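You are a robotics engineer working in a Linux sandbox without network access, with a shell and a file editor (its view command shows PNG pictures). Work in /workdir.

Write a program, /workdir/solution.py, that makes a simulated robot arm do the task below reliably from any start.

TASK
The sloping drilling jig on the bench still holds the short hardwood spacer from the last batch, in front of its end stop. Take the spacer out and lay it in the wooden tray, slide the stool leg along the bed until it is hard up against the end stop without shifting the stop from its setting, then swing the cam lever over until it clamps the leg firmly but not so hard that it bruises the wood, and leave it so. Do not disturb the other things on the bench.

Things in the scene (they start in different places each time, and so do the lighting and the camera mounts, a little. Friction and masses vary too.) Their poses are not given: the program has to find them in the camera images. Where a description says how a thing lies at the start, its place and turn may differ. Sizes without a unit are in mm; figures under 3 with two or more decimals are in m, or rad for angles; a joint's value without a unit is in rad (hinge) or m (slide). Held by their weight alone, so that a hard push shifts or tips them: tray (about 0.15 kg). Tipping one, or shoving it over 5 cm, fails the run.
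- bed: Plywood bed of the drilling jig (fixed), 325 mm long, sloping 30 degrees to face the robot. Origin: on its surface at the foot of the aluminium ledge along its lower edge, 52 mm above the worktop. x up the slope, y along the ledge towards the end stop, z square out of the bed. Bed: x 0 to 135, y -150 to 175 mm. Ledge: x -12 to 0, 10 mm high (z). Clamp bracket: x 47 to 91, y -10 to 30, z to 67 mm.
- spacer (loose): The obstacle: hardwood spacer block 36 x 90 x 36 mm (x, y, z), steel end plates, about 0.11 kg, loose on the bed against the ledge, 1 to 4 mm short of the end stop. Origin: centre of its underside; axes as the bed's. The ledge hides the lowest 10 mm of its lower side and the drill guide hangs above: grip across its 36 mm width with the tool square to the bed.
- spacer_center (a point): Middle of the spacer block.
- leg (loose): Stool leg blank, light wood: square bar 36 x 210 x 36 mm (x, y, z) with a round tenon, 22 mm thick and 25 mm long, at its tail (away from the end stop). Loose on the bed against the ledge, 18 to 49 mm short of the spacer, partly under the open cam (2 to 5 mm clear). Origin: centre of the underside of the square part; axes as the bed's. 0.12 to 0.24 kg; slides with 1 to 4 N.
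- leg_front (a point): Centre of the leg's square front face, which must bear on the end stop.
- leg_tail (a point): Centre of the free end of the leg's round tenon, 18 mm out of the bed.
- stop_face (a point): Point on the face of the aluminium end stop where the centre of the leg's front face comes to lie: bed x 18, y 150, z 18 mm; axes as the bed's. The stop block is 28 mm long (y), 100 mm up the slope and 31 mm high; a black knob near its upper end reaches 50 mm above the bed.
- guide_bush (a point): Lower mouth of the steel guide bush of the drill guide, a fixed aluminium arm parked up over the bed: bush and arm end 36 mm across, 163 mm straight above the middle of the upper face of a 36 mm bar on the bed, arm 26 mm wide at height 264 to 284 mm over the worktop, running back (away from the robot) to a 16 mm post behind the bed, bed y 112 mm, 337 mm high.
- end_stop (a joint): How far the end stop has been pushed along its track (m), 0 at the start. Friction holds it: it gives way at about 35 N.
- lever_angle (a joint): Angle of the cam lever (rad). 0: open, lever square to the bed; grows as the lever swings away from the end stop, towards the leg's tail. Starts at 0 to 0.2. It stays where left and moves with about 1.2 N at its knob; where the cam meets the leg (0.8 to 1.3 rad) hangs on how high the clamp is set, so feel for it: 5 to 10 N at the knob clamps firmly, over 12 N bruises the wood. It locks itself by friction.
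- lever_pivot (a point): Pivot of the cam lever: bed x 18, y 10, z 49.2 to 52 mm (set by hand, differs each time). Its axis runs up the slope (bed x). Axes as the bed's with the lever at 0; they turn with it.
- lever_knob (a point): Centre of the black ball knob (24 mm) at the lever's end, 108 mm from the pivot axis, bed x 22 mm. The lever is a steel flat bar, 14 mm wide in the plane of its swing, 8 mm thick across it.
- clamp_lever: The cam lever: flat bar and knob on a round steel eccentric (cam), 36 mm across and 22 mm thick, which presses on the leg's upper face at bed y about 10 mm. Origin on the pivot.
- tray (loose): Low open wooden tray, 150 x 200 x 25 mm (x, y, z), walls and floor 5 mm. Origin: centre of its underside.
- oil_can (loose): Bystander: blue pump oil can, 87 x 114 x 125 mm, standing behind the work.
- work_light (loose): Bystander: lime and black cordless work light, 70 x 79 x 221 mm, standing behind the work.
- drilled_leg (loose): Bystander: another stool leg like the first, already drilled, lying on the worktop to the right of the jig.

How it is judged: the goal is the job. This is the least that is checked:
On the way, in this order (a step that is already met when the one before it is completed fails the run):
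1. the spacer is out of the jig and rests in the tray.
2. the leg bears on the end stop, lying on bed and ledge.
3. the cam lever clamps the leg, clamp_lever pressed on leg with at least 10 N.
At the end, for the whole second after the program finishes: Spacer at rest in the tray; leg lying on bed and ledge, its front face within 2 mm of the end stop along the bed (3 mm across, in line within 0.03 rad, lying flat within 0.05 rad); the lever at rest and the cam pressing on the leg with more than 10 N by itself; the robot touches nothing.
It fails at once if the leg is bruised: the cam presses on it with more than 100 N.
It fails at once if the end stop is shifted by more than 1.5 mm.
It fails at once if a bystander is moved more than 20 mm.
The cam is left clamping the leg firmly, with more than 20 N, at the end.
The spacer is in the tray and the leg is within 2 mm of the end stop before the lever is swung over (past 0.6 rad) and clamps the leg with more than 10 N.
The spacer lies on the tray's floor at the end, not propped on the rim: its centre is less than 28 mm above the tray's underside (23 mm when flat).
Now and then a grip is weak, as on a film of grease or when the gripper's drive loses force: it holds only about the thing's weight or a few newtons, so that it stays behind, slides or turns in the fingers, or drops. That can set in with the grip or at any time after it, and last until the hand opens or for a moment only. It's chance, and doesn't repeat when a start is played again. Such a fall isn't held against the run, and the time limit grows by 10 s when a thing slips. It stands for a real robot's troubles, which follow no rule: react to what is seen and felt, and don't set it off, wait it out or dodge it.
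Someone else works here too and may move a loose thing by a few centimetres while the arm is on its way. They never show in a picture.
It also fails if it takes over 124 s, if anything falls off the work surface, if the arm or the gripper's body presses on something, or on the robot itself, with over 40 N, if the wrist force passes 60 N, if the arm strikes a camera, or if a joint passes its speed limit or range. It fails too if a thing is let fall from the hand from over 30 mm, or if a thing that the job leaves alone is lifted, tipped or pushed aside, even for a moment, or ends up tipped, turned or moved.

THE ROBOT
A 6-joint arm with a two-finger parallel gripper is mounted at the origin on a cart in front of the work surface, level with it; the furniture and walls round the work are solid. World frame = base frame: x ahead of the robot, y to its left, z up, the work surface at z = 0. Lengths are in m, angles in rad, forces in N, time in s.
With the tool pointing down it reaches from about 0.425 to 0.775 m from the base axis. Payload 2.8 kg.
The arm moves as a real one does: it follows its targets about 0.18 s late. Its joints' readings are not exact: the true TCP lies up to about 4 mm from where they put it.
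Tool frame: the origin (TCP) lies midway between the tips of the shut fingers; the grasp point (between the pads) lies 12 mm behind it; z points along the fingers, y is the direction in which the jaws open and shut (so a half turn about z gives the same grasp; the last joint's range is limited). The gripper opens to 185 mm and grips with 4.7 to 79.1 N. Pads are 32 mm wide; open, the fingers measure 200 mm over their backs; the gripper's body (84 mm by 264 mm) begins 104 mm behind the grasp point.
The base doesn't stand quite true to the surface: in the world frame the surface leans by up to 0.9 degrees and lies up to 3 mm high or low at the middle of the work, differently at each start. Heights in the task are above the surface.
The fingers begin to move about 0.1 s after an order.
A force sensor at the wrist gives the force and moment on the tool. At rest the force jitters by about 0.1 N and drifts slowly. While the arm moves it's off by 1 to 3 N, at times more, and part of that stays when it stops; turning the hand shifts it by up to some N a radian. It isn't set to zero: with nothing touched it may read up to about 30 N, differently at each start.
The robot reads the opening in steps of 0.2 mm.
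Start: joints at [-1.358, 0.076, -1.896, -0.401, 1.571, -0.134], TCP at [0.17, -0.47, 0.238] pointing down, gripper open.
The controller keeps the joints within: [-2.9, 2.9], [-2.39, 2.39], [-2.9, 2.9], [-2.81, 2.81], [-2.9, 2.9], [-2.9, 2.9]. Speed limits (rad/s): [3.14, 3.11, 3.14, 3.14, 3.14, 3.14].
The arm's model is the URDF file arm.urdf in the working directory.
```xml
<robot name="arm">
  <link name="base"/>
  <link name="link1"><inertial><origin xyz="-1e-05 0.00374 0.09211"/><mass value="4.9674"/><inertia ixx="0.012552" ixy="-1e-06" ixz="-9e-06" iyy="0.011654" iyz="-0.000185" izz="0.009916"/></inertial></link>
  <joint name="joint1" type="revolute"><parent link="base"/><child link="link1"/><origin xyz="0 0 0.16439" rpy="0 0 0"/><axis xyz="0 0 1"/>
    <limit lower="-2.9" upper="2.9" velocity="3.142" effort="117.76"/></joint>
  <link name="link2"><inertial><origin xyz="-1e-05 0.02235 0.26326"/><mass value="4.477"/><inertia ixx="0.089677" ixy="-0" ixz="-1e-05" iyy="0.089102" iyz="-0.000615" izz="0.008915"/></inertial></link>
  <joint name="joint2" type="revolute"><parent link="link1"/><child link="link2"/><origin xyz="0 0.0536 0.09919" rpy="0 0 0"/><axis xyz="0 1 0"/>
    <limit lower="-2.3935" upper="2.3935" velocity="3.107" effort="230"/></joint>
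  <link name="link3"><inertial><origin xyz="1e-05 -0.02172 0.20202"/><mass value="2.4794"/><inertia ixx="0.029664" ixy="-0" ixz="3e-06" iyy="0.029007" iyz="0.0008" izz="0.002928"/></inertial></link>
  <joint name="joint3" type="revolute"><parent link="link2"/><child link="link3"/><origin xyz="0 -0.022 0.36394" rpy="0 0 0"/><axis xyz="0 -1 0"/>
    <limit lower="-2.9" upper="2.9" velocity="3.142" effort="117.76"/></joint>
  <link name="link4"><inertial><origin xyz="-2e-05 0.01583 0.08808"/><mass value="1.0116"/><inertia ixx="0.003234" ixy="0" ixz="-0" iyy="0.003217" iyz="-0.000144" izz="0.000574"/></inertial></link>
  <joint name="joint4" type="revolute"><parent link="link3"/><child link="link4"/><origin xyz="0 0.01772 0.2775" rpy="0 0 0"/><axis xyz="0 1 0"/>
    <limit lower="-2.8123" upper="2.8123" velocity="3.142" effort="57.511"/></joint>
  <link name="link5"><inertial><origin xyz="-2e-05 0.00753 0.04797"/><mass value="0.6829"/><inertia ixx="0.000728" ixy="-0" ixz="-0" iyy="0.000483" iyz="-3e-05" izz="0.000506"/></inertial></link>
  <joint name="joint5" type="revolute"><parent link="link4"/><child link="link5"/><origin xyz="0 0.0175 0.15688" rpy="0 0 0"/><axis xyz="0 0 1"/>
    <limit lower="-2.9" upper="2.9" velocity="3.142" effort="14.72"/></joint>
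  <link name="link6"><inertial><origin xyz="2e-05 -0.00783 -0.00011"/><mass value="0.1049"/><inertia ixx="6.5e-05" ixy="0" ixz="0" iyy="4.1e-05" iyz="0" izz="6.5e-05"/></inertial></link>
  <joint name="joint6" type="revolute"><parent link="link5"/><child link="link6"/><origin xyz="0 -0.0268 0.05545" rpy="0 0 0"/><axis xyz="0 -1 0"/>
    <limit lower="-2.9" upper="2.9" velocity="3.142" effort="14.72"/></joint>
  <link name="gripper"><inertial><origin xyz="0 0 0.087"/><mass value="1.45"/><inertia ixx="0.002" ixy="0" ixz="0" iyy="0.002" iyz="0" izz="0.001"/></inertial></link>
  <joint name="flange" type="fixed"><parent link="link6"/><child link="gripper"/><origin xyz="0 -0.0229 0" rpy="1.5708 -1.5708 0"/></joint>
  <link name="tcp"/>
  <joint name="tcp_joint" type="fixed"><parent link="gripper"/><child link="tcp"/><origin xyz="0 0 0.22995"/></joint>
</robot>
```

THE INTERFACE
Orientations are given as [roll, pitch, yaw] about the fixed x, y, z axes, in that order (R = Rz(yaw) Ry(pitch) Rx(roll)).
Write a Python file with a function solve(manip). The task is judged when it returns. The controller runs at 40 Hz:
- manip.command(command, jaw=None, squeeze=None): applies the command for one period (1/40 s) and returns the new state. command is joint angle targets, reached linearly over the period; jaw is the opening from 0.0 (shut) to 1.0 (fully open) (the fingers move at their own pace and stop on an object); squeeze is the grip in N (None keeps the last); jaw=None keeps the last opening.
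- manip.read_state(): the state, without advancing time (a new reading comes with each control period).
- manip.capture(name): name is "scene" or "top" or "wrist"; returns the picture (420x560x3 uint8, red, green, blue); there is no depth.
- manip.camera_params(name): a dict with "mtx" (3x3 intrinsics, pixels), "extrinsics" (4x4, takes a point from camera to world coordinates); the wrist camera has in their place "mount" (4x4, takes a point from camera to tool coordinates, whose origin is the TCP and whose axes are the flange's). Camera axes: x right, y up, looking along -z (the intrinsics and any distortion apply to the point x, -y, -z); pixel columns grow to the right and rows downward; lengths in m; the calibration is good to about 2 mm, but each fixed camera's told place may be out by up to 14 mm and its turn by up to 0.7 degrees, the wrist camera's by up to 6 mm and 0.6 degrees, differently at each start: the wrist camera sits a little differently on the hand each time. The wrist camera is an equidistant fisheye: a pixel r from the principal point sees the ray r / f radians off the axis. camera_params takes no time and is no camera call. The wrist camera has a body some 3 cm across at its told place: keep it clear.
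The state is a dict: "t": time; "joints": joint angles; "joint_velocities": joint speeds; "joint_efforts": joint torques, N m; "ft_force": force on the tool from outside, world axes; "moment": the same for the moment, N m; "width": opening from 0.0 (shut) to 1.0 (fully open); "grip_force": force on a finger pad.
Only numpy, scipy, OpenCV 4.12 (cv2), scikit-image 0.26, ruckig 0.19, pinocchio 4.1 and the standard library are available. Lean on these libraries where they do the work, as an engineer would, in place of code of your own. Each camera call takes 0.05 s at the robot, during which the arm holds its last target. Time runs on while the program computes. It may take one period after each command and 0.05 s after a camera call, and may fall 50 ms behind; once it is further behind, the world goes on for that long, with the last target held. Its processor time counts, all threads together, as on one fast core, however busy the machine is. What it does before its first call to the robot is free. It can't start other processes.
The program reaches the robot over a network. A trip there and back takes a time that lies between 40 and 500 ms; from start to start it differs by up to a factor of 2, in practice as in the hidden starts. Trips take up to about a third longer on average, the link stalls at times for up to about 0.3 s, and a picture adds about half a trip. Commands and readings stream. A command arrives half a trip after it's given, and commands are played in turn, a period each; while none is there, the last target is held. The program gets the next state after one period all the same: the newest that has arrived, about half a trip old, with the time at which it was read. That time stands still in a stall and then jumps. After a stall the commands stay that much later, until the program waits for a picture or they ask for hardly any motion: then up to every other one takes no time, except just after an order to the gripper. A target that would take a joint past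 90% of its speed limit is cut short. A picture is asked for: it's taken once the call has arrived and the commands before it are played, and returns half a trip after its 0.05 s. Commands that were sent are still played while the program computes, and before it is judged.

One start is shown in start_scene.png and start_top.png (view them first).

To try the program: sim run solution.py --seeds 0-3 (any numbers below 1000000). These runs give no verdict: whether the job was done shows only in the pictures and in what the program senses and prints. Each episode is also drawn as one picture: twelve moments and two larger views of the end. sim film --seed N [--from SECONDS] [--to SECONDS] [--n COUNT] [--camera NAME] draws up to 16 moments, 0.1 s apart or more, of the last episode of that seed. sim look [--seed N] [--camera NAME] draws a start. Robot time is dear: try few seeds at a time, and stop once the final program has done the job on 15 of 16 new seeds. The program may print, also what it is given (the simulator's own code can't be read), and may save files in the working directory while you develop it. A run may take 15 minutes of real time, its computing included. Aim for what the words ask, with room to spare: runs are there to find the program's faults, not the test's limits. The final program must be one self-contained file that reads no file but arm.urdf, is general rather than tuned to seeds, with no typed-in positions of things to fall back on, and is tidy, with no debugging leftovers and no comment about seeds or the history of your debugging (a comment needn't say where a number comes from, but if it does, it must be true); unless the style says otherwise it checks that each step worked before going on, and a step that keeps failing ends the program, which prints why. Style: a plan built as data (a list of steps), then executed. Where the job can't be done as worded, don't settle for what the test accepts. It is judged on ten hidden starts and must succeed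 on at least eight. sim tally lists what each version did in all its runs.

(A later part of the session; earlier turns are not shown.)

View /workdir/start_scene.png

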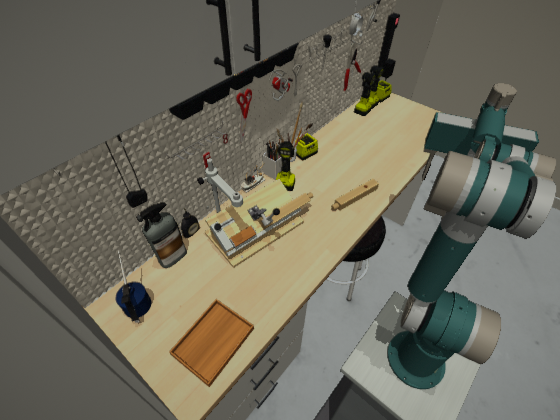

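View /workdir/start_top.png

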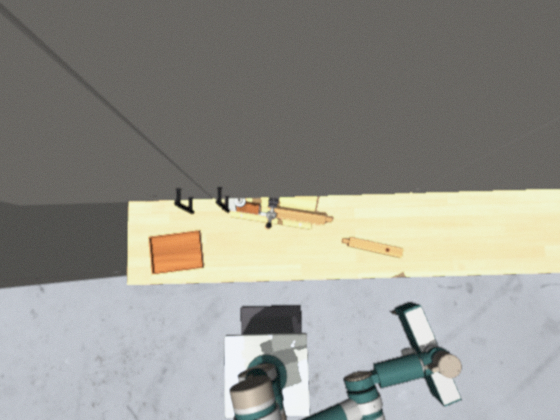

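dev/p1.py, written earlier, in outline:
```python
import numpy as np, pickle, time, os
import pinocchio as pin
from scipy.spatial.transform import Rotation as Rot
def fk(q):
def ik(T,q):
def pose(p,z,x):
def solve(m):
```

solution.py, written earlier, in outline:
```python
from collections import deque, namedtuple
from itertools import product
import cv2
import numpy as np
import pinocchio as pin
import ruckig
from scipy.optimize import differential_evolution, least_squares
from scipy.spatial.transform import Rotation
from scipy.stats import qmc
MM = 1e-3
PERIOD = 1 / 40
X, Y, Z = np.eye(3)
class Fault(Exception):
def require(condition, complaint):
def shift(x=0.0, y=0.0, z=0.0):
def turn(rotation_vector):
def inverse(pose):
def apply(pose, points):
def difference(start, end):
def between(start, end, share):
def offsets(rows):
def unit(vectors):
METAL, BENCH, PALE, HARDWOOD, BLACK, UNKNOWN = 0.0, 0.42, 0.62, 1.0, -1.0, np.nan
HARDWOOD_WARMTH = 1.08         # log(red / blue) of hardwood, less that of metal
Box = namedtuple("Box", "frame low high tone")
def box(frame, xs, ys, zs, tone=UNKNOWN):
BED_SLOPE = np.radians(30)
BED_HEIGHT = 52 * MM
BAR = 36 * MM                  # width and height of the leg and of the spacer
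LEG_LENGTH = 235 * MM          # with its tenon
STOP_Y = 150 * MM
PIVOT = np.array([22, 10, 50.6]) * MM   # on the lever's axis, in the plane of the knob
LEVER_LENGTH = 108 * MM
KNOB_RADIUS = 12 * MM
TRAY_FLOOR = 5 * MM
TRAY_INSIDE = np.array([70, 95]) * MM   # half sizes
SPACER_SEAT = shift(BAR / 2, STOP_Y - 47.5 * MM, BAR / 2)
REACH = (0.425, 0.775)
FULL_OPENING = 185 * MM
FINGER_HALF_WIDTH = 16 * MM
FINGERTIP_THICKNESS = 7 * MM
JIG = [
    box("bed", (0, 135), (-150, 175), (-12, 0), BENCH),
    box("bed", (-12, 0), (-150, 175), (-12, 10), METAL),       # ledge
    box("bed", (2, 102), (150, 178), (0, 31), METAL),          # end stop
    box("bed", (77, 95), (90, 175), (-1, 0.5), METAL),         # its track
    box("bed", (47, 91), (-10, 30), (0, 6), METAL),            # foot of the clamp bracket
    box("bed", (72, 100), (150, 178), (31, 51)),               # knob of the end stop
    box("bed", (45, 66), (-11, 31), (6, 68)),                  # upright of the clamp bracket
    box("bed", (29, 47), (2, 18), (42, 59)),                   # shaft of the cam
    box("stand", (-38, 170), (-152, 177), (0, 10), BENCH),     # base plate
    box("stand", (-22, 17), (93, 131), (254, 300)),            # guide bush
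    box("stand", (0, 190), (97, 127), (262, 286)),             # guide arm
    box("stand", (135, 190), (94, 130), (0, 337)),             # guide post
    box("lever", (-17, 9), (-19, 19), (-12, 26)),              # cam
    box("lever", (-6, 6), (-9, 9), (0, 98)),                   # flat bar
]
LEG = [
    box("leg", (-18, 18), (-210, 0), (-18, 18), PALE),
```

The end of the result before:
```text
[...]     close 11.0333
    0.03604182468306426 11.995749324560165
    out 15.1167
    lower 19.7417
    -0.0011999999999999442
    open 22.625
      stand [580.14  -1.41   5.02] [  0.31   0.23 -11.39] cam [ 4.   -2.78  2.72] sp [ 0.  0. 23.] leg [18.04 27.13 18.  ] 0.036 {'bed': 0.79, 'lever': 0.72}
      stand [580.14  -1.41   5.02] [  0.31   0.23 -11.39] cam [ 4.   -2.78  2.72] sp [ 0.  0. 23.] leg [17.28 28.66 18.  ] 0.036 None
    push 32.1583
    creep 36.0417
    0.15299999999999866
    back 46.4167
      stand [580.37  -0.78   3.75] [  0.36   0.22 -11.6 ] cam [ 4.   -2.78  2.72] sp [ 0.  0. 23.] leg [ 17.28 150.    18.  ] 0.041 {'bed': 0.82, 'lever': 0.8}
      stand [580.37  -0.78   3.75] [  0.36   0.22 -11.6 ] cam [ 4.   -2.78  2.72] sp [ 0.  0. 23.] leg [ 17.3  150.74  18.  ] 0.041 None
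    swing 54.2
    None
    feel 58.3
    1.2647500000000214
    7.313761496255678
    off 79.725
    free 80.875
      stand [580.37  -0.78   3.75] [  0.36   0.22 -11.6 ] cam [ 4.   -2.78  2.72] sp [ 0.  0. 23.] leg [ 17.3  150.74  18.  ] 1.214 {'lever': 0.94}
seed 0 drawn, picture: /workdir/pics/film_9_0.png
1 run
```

```bash
cd /workdir; cat > dev/t3.py <<'E'
import sys;sys.path[:0]=['dev','.']
import pickle,time
from solution import *
from p1 import fk
np.set_printoptions(precision=2,suppress=True,linewidth=150)
d=pickle.load(open('dev/e1.pkl','rb'));M=dict(d['marks']);L=d['log'];B=inverse(d['bed'])
def show(a,b,st,B,f0):
    f0=np.mean([s['ft_force'] for c,s in L[f0-8:f0]],0)
    for c,s in L[a:b:st]:print(round(s['t'],2),(B@fk(c))[:3,3]*1e3,(B@fk(s['joints']))[:3,3]*1e3,B[:3,:3]@(s['ft_force']-f0),round(s['width']*185,1))
    print()
show(M['close'],M['close']+70,4,B,M['close'])
show(M['open']-50,M['open'],3,np.eye(4),M['lower'])
show(M['push'],M['creep'],12,B,M['push'])
show(M['back']-130,M['back']+20,4,B,M['push'])
show(M['swing'],M['off']-200,16,B,M['swing'])
show(M['off']-200,M['free'],5,B,M['swing'])
W=[im[:350,:,::-1] for n,im,s in d['shots']][1:13]
cv2.imwrite('dev/a.png',np.vstack([np.hstack(W[i:i+3]) for i in (0,3,6,9)]))
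E
python dev/t3.py
```

View /workdir/dev/a.png

```text
11.06 [17.16 98.63 20.47] [17.29 98.8  20.57] [ 0.09 -0.14 -0.11] 57.9
11.16 [17.16 98.63 20.47] [17.28 98.74 20.53] [-0.2  -0.    0.05] 57.9
11.23 [17.16 98.63 20.47] [17.1  98.44 20.45] [-0.07  0.16 -0.  ] 57.9
11.36 [17.16 98.63 20.47] [16.98 98.28 20.38] [-0.16 -0.04 -0.01] 57.9
11.46 [17.16 98.63 20.47] [17.   98.27 20.39] [ 0.08 -0.04 -0.09] 49.1
11.56 [17.16 98.63 20.47] [16.96 98.3  20.37] [-0.7  -0.18  0.27] 36.0
11.62 [17.16 98.63 20.47] [16.96 98.29 20.37] [-0.72 -0.07  0.62] 36.0
11.76 [17.16 98.63 20.47] [16.95 98.29 20.37] [-0.7  -0.02  0.47] 36.0
11.83 [17.16 98.63 20.47] [16.96 98.3  20.38] [-0.71 -0.06  0.41] 36.0
11.92 [17.16 98.63 20.47] [16.98 98.31 20.38] [-0.62 -0.09  0.41] 36.0
12.05 [17.16 98.5  21.39] [16.96 98.3  20.37] [-0.77 -0.08  0.47] 36.0
12.12 [17.16 97.86 26.21] [16.95 98.3  20.37] [-0.62 -0.    0.32] 36.0
12.24 [17.15 97.08 32.05] [16.95 98.3  20.36] [-0.7  -0.04  0.33] 36.0
12.34 [17.15 96.65 35.28] [16.97 98.31 20.38] [-0.42  0.04  0.2 ] 36.0
12.45 [17.13 96.63 35.47] [16.26 97.89 20.42] [-0.29  0.72 -1.94] 36.0
12.55 [15.33 96.62 35.58] [16.27 97.   23.19] [ 1.52  0.41 -1.49] 36.0
12.62 [ 7.47 96.58 36.06] [16.4  95.94 26.99] [-0.84  0.03 -1.12] 36.0
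12.76 [-5.85 96.52 36.87] [17.76 94.93 33.12] [-0.44 -0.19 -0.37] 35.9

21.45 [518.78 294.33  30.63] [518.79 294.33  32.43] [ 0.04 -0.04  0.03] 36.0
21.51 [518.78 294.33  30.33] [518.78 294.32  32.19] [-0.18  0.16 -0.15] 36.0
21.61 [518.78 294.33  30.03] [518.78 294.32  31.79] [-0.08  0.11 -0.19] 36.0
21.67 [518.78 294.33  29.73] [518.78 294.33  31.57] [ 0.04  0.14 -0.22] 36.0
21.74 [518.78 294.33  29.43] [518.79 294.32  31.27] [-0.05 -0.02 -0.1 ] 36.0
21.82 [518.78 294.33  29.13] [518.79 294.33  30.97] [ 0.19  0.13 -0.04] 36.0
21.89 [518.78 294.33  28.83] [518.78 294.33  30.67] [-0.11 -0.03 -0.13] 36.0
21.98 [518.78 294.33  28.53] [518.92 294.39  30.61] [-0.51 -0.18  1.9 ] 36.0
22.05 [518.78 294.33  28.23] [519.05 294.46  30.57] [-0.9  -0.41  3.36] 36.0
22.12 [518.78 294.33  28.13] [519.18 294.56  30.56] [-1.37 -0.83  5.36] 36.0
22.15 [518.78 294.33  28.13] [519.23 294.58  30.56] [-1.68 -0.75  5.93] 36.0
22.15 [518.78 294.33  28.13] [519.23 294.58  30.56] [-1.68 -0.75  5.93] 36.0
22.35 [518.78 294.33  28.13] [519.59 294.77  30.55] [-2.78 -1.03 10.55] 36.0
22.43 [518.78 294.33  28.13] [519.71 294.86  30.54] [-3.   -1.38 12.15] 36.0
22.51 [518.78 294.33  28.13] [519.82 294.91  30.54] [-3.29 -1.03 12.55] 36.0
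22.57 [518.78 294.33  28.13] [519.86 294.92  30.54] [-3.28 -1.39 12.83] 36.0
22.6 [518.78 294.33  28.13] [519.88 294.93  30.54] [-3.43 -1.29 12.95] 36.0

32.18 [  19.41 -234.87    9.89] [  18.83 -236.09   44.59] [ 0.17  0.01 -0.31] 0.5
32.48 [  19.36 -223.36    9.9 ] [  19.49 -235.22   20.98] [0.72 0.44 0.5 ] 0.5
32.79 [  19.31 -208.36    9.91] [  19.73 -233.27   10.52] [ 0.13 -0.68  0.42] 0.5
33.08 [  19.25 -193.36    9.93] [  21.96 -221.17   10.61] [ 1.3  -1.    0.37] 0.5
33.39 [  19.2  -178.36    9.95] [  19.77 -205.03   10.01] [ 0.71 -1.15  0.76] 0.5
33.68 [  19.15 -163.36    9.96] [  19.4  -190.37    9.97] [ 1.71 -1.45  0.59] 0.5
33.96 [  19.09 -148.36    9.98] [  19.25 -176.62    9.97] [ 1.27 -1.8   1.28] 0.5
34.28 [  19.04 -133.36   10.  ] [  19.1  -160.34    9.94] [ 0.56 -1.68  1.46] 0.5
34.58 [  18.98 -118.36   10.01] [  19.02 -145.31    9.93] [ 0.14 -2.07  1.1 ] 0.5
34.83 [  18.95 -108.55   10.02] [  18.96 -133.44    9.94] [ 0.07 -1.05  1.34] 0.5
35.18 [  18.95 -108.55   10.02] [  18.85 -115.71    9.97] [ 0.86 -1.4   0.73] 0.5
35.48 [  18.95 -108.55   10.02] [  18.61 -108.71    9.98] [ 1.09 -1.33 -0.14] 0.5

43.17 [  18.92 -101.55   10.03] [  18.88 -102.2    10.07] [-0.23 -0.86 -0.19] 0.5
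43.29 [  18.92 -101.4    10.03] [  19.19 -101.98   10.09] [-0.27 -0.92 -0.42] 0.5
43.39 [  18.92 -101.25   10.03] [  19.19 -101.84   10.1 ] [-0.41 -0.79 -0.67] 0.5
43.42 [  18.92 -101.1    10.03] [  19.17 -101.78   10.09] [-0.36 -0.73 -0.63] 0.5
43.58 [  18.92 -100.95   10.03] [  19.18 -101.57   10.1 ] [-0.41 -0.8  -0.56] 0.5
43.69 [  18.92 -100.8    10.03] [  19.16 -101.44   10.1 ] [-0.28 -0.71 -0.51] 0.5
43.79 [  18.92 -100.65   10.03] [  19.16 -101.28   10.11] [-0.37 -0.77 -0.49] 0.5
43.86 [  18.92 -100.5    10.03] [  19.15 -101.16   10.1 ] [-0.48 -0.68 -0.5 ] 0.5
43.88 [  18.92 -100.35   10.03] [  19.13 -101.14   10.09] [-0.27 -0.86 -0.62] 0.5
44.09 [  18.92 -100.2    10.03] [  19.11 -100.8    10.1 ] [-0.37 -0.7  -0.65] 0.5
44.19 [  18.92 -100.05   10.03] [  19.11 -100.81   10.1 ] [-0.23 -1.17 -0.67] 0.5
44.29 [ 18.92 -99.9   10.03] [  19.11 -100.8    10.12] [-0.22 -1.69 -0.44] 0.5
44.38 [ 18.92 -99.75  10.03] [  19.08 -100.79   10.11] [-0.38 -2.4  -0.52] 0.5
44.46 [ 18.91 -99.6   10.03] [  19.07 -100.78   10.1 ] [-0.41 -2.83 -0.26] 0.5
44.59 [ 18.91 -99.45  10.03] [  19.07 -100.78   10.13] [-0.04 -4.15  0.02] 0.5
44.68 [ 18.91 -99.3   10.03] [  19.06 -100.77   10.12] [-0.29 -5.16  0.17] 0.5
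44.75 [ 18.91 -99.15  10.03] [  19.04 -100.77   10.12] [-0.45 -5.7   0.3 ] 0.5
44.88 [ 18.91 -99.    10.03] [  19.03 -100.74   10.12] [-0.2  -6.17  0.42] 0.5
44.96 [ 18.91 -98.85  10.03] [  19.02 -100.75   10.13] [-0.15 -6.56  0.59] 0.5
45.04 [ 18.91 -98.7   10.03] [  19.02 -100.76   10.14] [ 0.01 -6.81  0.57] 0.5
45.17 [ 18.91 -98.55  10.03] [  19.01 -100.75   10.14] [-0.1  -7.34  0.84] 0.5
45.29 [ 18.91 -98.55  10.03] [  19.01 -100.75   10.15] [ 0.   -7.64  1.09] 0.5
45.35 [ 18.91 -98.55  10.03] [  18.98 -100.77   10.14] [ 0.15 -7.97  1.15] 0.5
45.49 [ 18.91 -98.55  10.03] [  18.96 -100.75   10.14] [ 0.38 -8.52  1.28] 0.5
45.56 [ 18.91 -98.55  10.03] [  18.98 -100.75   10.16] [ 0.27 -8.69  1.34] 0.5
45.67 [ 18.91 -98.55  10.03] [  18.95 -100.75   10.15] [ 0.33 -8.73  1.53] 0.5
45.79 [ 18.91 -98.55  10.03] [  18.94 -100.74   10.14] [ 0.33 -8.67  1.43] 0.5
45.88 [ 18.91 -98.55  10.03] [  18.95 -100.76   10.15] [ 0.33 -8.69  1.48] 0.5
45.98 [ 18.91 -98.55  10.03] [  18.95 -100.75   10.15] [ 0.36 -8.63  1.4 ] 0.5
46.08 [ 18.91 -98.55  10.03] [  18.96 -100.76   10.15] [ 0.3  -8.78  1.34] 0.5
46.19 [ 18.91 -98.55  10.03] [  18.95 -100.75   10.15] [ 0.34 -8.74  1.41] 0.5
46.24 [ 18.91 -98.55  10.03] [  18.96 -100.75   10.15] [ 0.35 -8.75  1.42] 0.5
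46.33 [ 18.91 -98.55  10.03] [  18.96 -100.75   10.15] [ 0.38 -8.72  1.41] 0.5
46.48 [ 18.91 -98.94  10.03] [  18.96 -100.76   10.15] [ 0.32 -8.83  1.49] 0.5
46.56 [  18.93 -102.91   10.03] [  18.97 -100.74   10.16] [ 0.51 -8.74  1.34] 0.5
46.68 [  18.95 -108.8    10.02] [  18.96 -100.73   10.16] [ 0.28 -8.74  1.41] 0.5
46.75 [  18.96 -111.46   10.02] [  18.97 -100.76   10.16] [ 0.37 -8.65  1.29] 0.5
46.88 [  18.96 -111.58   10.13] [  18.96 -100.75   10.15] [ 0.31 -8.68  1.43] 0.5

54.23 [ 21.82  35.31 157.65] [ 21.87  35.34 157.68] [ 0.05 -0.12  0.03] 0.5
54.61 [ 22.11  24.94 158.84] [ 21.73  35.53 157.67] [ 0.05 -0.04  0.09] 0.5
55.02 [ 22.53   9.75 158.77] [ 21.26  26.36 157.79] [-0.54  0.08  0.15] 0.5
55.42 [ 22.95  -5.28 156.6 ] [ 22.18  10.93 158.62] [-0.61  1.04 -0.02] 0.5
55.79 [ 23.34 -19.87 152.36] [ 22.93  -3.09 157.08] [-1.22  1.06 -0.3 ] 0.5
56.23 [ 23.72 -33.73 146.14] [ 24.47 -18.53 154.14] [-0.38  0.09  1.53] 0.5
56.57 [ 23.97 -43.24 140.42] [ 24.09 -30.56 148.03] [ 1.41 -0.07  1.75] 0.5
57.01 [ 23.97 -43.26 140.4 ] [ 23.79 -42.58 140.75] [ 0.55 -0.22  1.45] 0.5
57.36 [ 23.97 -43.26 140.4 ] [ 23.76 -43.09 140.37] [0.12 0.55 0.49] 0.5
57.81 [ 23.97 -43.26 140.4 ] [ 23.86 -43.23 140.35] [-0.21  0.74  0.37] 0.5
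58.67 [ 24.   -44.14 139.81] [ 23.86 -43.25 140.36] [-0.34  0.8   0.32] 0.5
59.07 [ 24.02 -45.21 139.06] [ 24.01 -44.02 139.85] [-0.66  0.96  0.29] 0.5
59.47 [ 24.05 -46.27 138.31] [ 24.32 -45.04 139.25] [-0.45  0.77  0.45] 0.5
59.86 [ 24.08 -47.32 137.54] [ 24.16 -46.12 138.48] [0.07 0.88 0.34] 0.5
60.25 [ 24.11 -48.36 136.76] [ 24.15 -47.17 137.71] [0.41 0.99 0.47] 0.5
60.63 [ 24.14 -49.4  135.96] [ 24.14 -48.15 136.95] [0.41 0.68 0.63] 0.5
61.06 [ 24.16 -50.42 135.15] [ 24.14 -49.25 136.1 ] [0.21 0.15 0.74] 0.5
61.46 [ 24.19 -51.43 134.34] [ 24.18 -50.28 135.29] [0.15 0.25 0.93] 0.5
61.87 [ 24.22 -52.44 133.5 ] [ 24.18 -51.29 134.45] [0.08 0.37 0.86] 0.5
62.23 [ 24.24 -53.43 132.66] [ 24.18 -52.19 133.69] [0.23 0.42 0.83] 0.5
62.66 [ 24.27 -54.42 131.81] [ 24.21 -53.25 132.81] [0.06 0.24 0.98] 0.5
63.06 [ 24.3  -55.39 130.94] [ 24.23 -54.21 131.98] [-0.25  0.44  1.3 ] 0.5
63.48 [ 24.32 -56.36 130.06] [ 24.27 -55.21 131.1 ] [-0.17  0.37  1.08] 0.5
63.86 [ 24.35 -57.31 129.17] [ 24.31 -56.15 130.26] [-0.27  0.22  0.69] 0.5
64.27 [ 24.37 -58.25 128.27] [ 24.32 -57.12 129.34] [-0.44  0.34  1.07] 0.5
64.66 [ 24.39 -59.19 127.36] [ 24.35 -58.04 128.47] [-0.31  0.33  1.09] 0.5
65.07 [ 24.42 -60.11 126.44] [ 24.37 -59.01 127.54] [-0.45  0.09  0.86] 0.5
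65.47 [ 24.44 -61.02 125.51] [ 24.4  -59.92 126.62] [-0.54  0.45  0.82] 0.5
65.84 [ 24.47 -61.92 124.56] [ 24.44 -60.77 125.76] [-0.39  0.27  0.86] 0.5
66.27 [ 24.49 -62.81 123.61] [ 24.46 -61.57 124.93] [-0.63  0.15  0.97] 0.5
66.67 [ 24.51 -63.68 122.64] [ 24.47 -62.47 123.97] [-0.61  0.12  0.76] 0.5
67.06 [ 24.53 -64.55 121.67] [ 24.55 -63.33 123.05] [-0.48  0.33  0.39] 0.5
67.43 [ 24.56 -65.4  120.68] [ 24.59 -64.13 122.15] [-0.63  0.3   0.77] 0.5
67.85 [ 24.58 -66.24 119.69] [ 24.61 -65.04 121.12] [-0.44  0.49  0.7 ] 0.5
68.26 [ 24.6  -67.07 118.68] [ 24.64 -65.9  120.11] [-0.74  0.16  0.75] 0.5
68.67 [ 24.62 -67.89 117.67] [ 24.42 -66.78 119.05] [0.3  0.07 0.94] 0.5
69.06 [ 24.64 -68.7  116.64] [ 24.4  -67.58 118.04] [0.19 0.36 0.94] 0.5
69.46 [ 24.66 -69.49 115.61] [ 24.39 -68.38 117.  ] [0.6  0.19 0.91] 0.5
69.87 [ 24.68 -70.27 114.56] [ 24.33 -69.19 115.93] [ 0.73 -0.1   0.8 ] 0.5
70.28 [ 24.7  -71.04 113.51] [ 24.3  -70.   114.86] [ 0.82 -0.3   1.19] 0.5
70.65 [ 24.72 -71.8  112.45] [ 24.24 -70.72 113.86] [ 1.04 -0.28  1.28] 0.5
71.03 [ 24.74 -72.54 111.37] [ 24.17 -71.43 112.83] [ 1.18 -0.43  1.06] 0.5
71.47 [ 24.76 -73.27 110.29] [ 24.35 -72.22 111.65] [ 0.21 -0.06  1.14] 0.5
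71.85 [ 24.77 -73.99 109.21] [ 24.54 -72.89 110.68] [-0.48 -0.02  0.79] 0.5
72.27 [ 24.79 -74.7  108.11] [ 24.72 -73.64 109.61] [-0.35  0.28  0.69] 0.5
72.63 [ 24.81 -75.39 107.  ] [ 24.77 -74.33 108.62] [-0.34  0.35  0.71] 0.5
73.04 [ 24.83 -76.07 105.89] [ 24.8  -75.06 107.5 ] [-0.39  0.47  0.38] 0.5
73.47 [ 24.84 -76.73 104.77] [ 24.84 -75.81 106.33] [-0.51  0.33  0.47] 0.5
73.83 [ 24.86 -77.39 103.64] [ 24.82 -76.4  105.32] [-0.35  0.62  0.61] 0.5
74.27 [ 24.87 -78.02 102.5 ] [ 24.85 -77.14 104.07] [-0.65  0.25  0.71] 0.5

74.29 [ 24.87 -78.06 102.43] [ 24.85 -77.18 104.01] [-0.38  0.53  0.74] 0.5
74.38 [ 24.88 -78.26 102.07] [ 24.87 -77.33 103.75] [-0.55  0.11  0.71] 0.5
74.38 [ 24.88 -78.46 101.72] [ 24.87 -77.33 103.75] [-0.55  0.11  0.71] 0.5
74.67 [ 24.89 -78.65 101.36] [ 24.86 -77.78 102.94] [-0.47  0.44  0.77] 0.5
74.77 [ 24.89 -78.84 101.  ] [ 24.88 -77.94 102.66] [-0.53  0.42  0.73] 0.5
74.85 [ 24.9  -79.03 100.64] [ 24.9  -78.07 102.44] [-0.51  0.41  0.71] 0.5
75.04 [ 24.9  -79.22 100.28] [ 24.88 -78.37 101.88] [-0.74  0.29  0.76] 0.5
75.17 [ 24.91 -79.41  99.92] [ 24.88 -78.57 101.52] [-0.64  0.46  0.85] 0.5
75.27 [ 24.91 -79.6   99.55] [ 24.89 -78.71 101.24] [-0.75  0.59  1.08] 0.5
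75.42 [ 24.91 -79.78  99.19] [ 24.87 -78.93 100.8 ] [-0.7   0.47  1.35] 0.5
75.53 [ 24.92 -79.97  98.83] [ 24.89 -79.11 100.47] [-0.94  0.6   1.45] 0.5
75.64 [ 24.92 -80.15  98.46] [ 24.88 -79.27 100.15] [-0.82  0.46  1.85] 0.5
75.78 [ 24.93 -80.33  98.1 ] [ 24.87 -79.47  99.77] [-1.03  0.49  1.99] 0.5
75.88 [ 24.93 -80.51  97.73] [ 24.89 -79.63  99.48] [-0.98  0.62  2.42] 0.5
76.04 [ 24.94 -80.69  97.37] [ 24.9  -79.88  99.  ] [-1.38  0.6   2.71] 0.5
76.13 [ 24.94 -80.87  97.  ] [ 24.9  -80.01  98.73] [-1.69  0.51  3.05] 0.5
76.29 [ 24.94 -81.05  96.63] [ 24.9  -80.24  98.27] [-1.57  0.85  2.94] 0.5
76.41 [ 24.95 -81.22  96.26] [ 24.9  -80.43  97.92] [-1.69  0.76  3.52] 0.5
76.54 [ 24.95 -81.4   95.9 ] [ 24.91 -80.61  97.54] [-1.75  0.65  3.26] 0.5
76.62 [ 24.96 -81.57  95.53] [ 24.91 -80.72  97.31] [-2.2   0.53  3.83] 0.5
76.78 [ 24.96 -81.74  95.16] [ 24.93 -80.97  96.84] [-2.43  0.5   4.94] 0.5
76.88 [ 24.96 -81.91  94.79] [ 24.93 -81.09  96.57] [-2.24  0.51  3.95] 0.5
77.04 [ 24.97 -82.08  94.41] [ 24.94 -81.34  96.08] [-2.45  0.65  4.99] 0.5
77.16 [ 24.97 -82.24  94.04] [ 24.93 -81.52  95.74] [-2.96  0.42  5.96] 0.5
77.29 [ 24.97 -82.24  94.04] [ 24.94 -81.66  95.33] [-2.27  0.39  4.8 ] 0.5
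77.4 [ 24.97 -82.24  94.04] [ 24.94 -81.84  94.99] [-2.41  0.54  5.47] 0.5
77.53 [ 24.97 -82.24  94.04] [ 24.95 -82.02  94.65] [-3.06  0.53  6.33] 0.5
77.65 [ 24.97 -82.24  94.04] [ 24.92 -82.19  94.3 ] [-3.46  0.6   7.  ] 0.5
77.74 [ 24.97 -82.24  94.04] [ 24.93 -82.29  94.17] [-3.33  0.6   7.41] 0.5
77.92 [ 24.97 -82.24  94.04] [ 24.95 -82.32  94.11] [-3.53  0.5   7.32] 0.5
78.02 [ 24.97 -82.24  94.04] [ 24.94 -82.32  94.09] [-3.38  0.41  7.52] 0.5
78.17 [ 24.97 -82.24  94.04] [ 24.95 -82.31  94.1 ] [-3.49  0.5   7.52] 0.5
78.26 [ 24.97 -82.24  94.04] [ 24.94 -82.31  94.1 ] [-3.5   0.54  7.52] 0.5
78.38 [ 24.97 -82.24  94.04] [ 24.94 -82.31  94.09] [-3.52  0.55  7.45] 0.5
78.53 [ 24.97 -82.24  94.04] [ 24.95 -82.31  94.1 ] [-3.56  0.6   7.47] 0.5
78.65 [ 24.97 -82.24  94.04] [ 24.95 -82.3   94.1 ] [-3.41  0.51  7.5 ] 0.5
78.8 [ 24.97 -82.24  94.04] [ 24.95 -82.31  94.1 ] [-3.46  0.54  7.34] 0.5
78.88 [ 24.97 -82.24  94.04] [ 24.94 -82.31  94.1 ] [-3.45  0.5   7.5 ] 0.5
78.88 [ 24.97 -82.24  94.04] [ 24.94 -82.31  94.1 ] [-3.45  0.5   7.5 ] 0.5
79.15 [ 24.97 -82.24  94.04] [ 24.95 -82.32  94.1 ] [-3.53  0.5   7.45] 0.5
79.73 [ 24.97 -82.24  94.06] [ 24.94 -82.31  94.1 ] [-3.52  0.49  7.54] 0.5
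79.89 [ 24.95 -81.22  96.11] [ 24.95 -82.31  94.1 ] [-3.38  0.47  7.57] 0.5
79.97 [ 24.91 -79.56  99.47] [ 24.96 -82.3   94.11] [-3.41  0.52  7.62] 0.5
80.12 [ 24.88 -78.41 101.8 ] [ 24.94 -82.32  94.1 ] [-3.54  0.55  7.48] 0.5
80.25 [ 24.88 -78.39 101.83] [ 24.96 -82.31  94.11] [-3.54  0.37  7.04] 0.5
80.38 [ 24.88 -78.39 101.83] [ 25.47 -82.12  95.86] [0.18 0.73 0.16] 0.5
80.51 [ 24.88 -78.39 101.83] [ 26.59 -80.92  99.82] [-0.08 -0.29  0.15] 0.5
80.63 [ 24.88 -78.39 101.83] [ 27.15 -79.46 101.73] [-0.32  0.03  0.25] 0.5
80.75 [ 24.88 -78.39 101.83] [ 26.93 -78.86 102.02] [-0.19 -0.12 -0.14] 0.5
80.85 [ 24.88 -78.39 101.83] [ 26.82 -78.6  102.09] [-0.12  0.01 -0.08] 0.5
```

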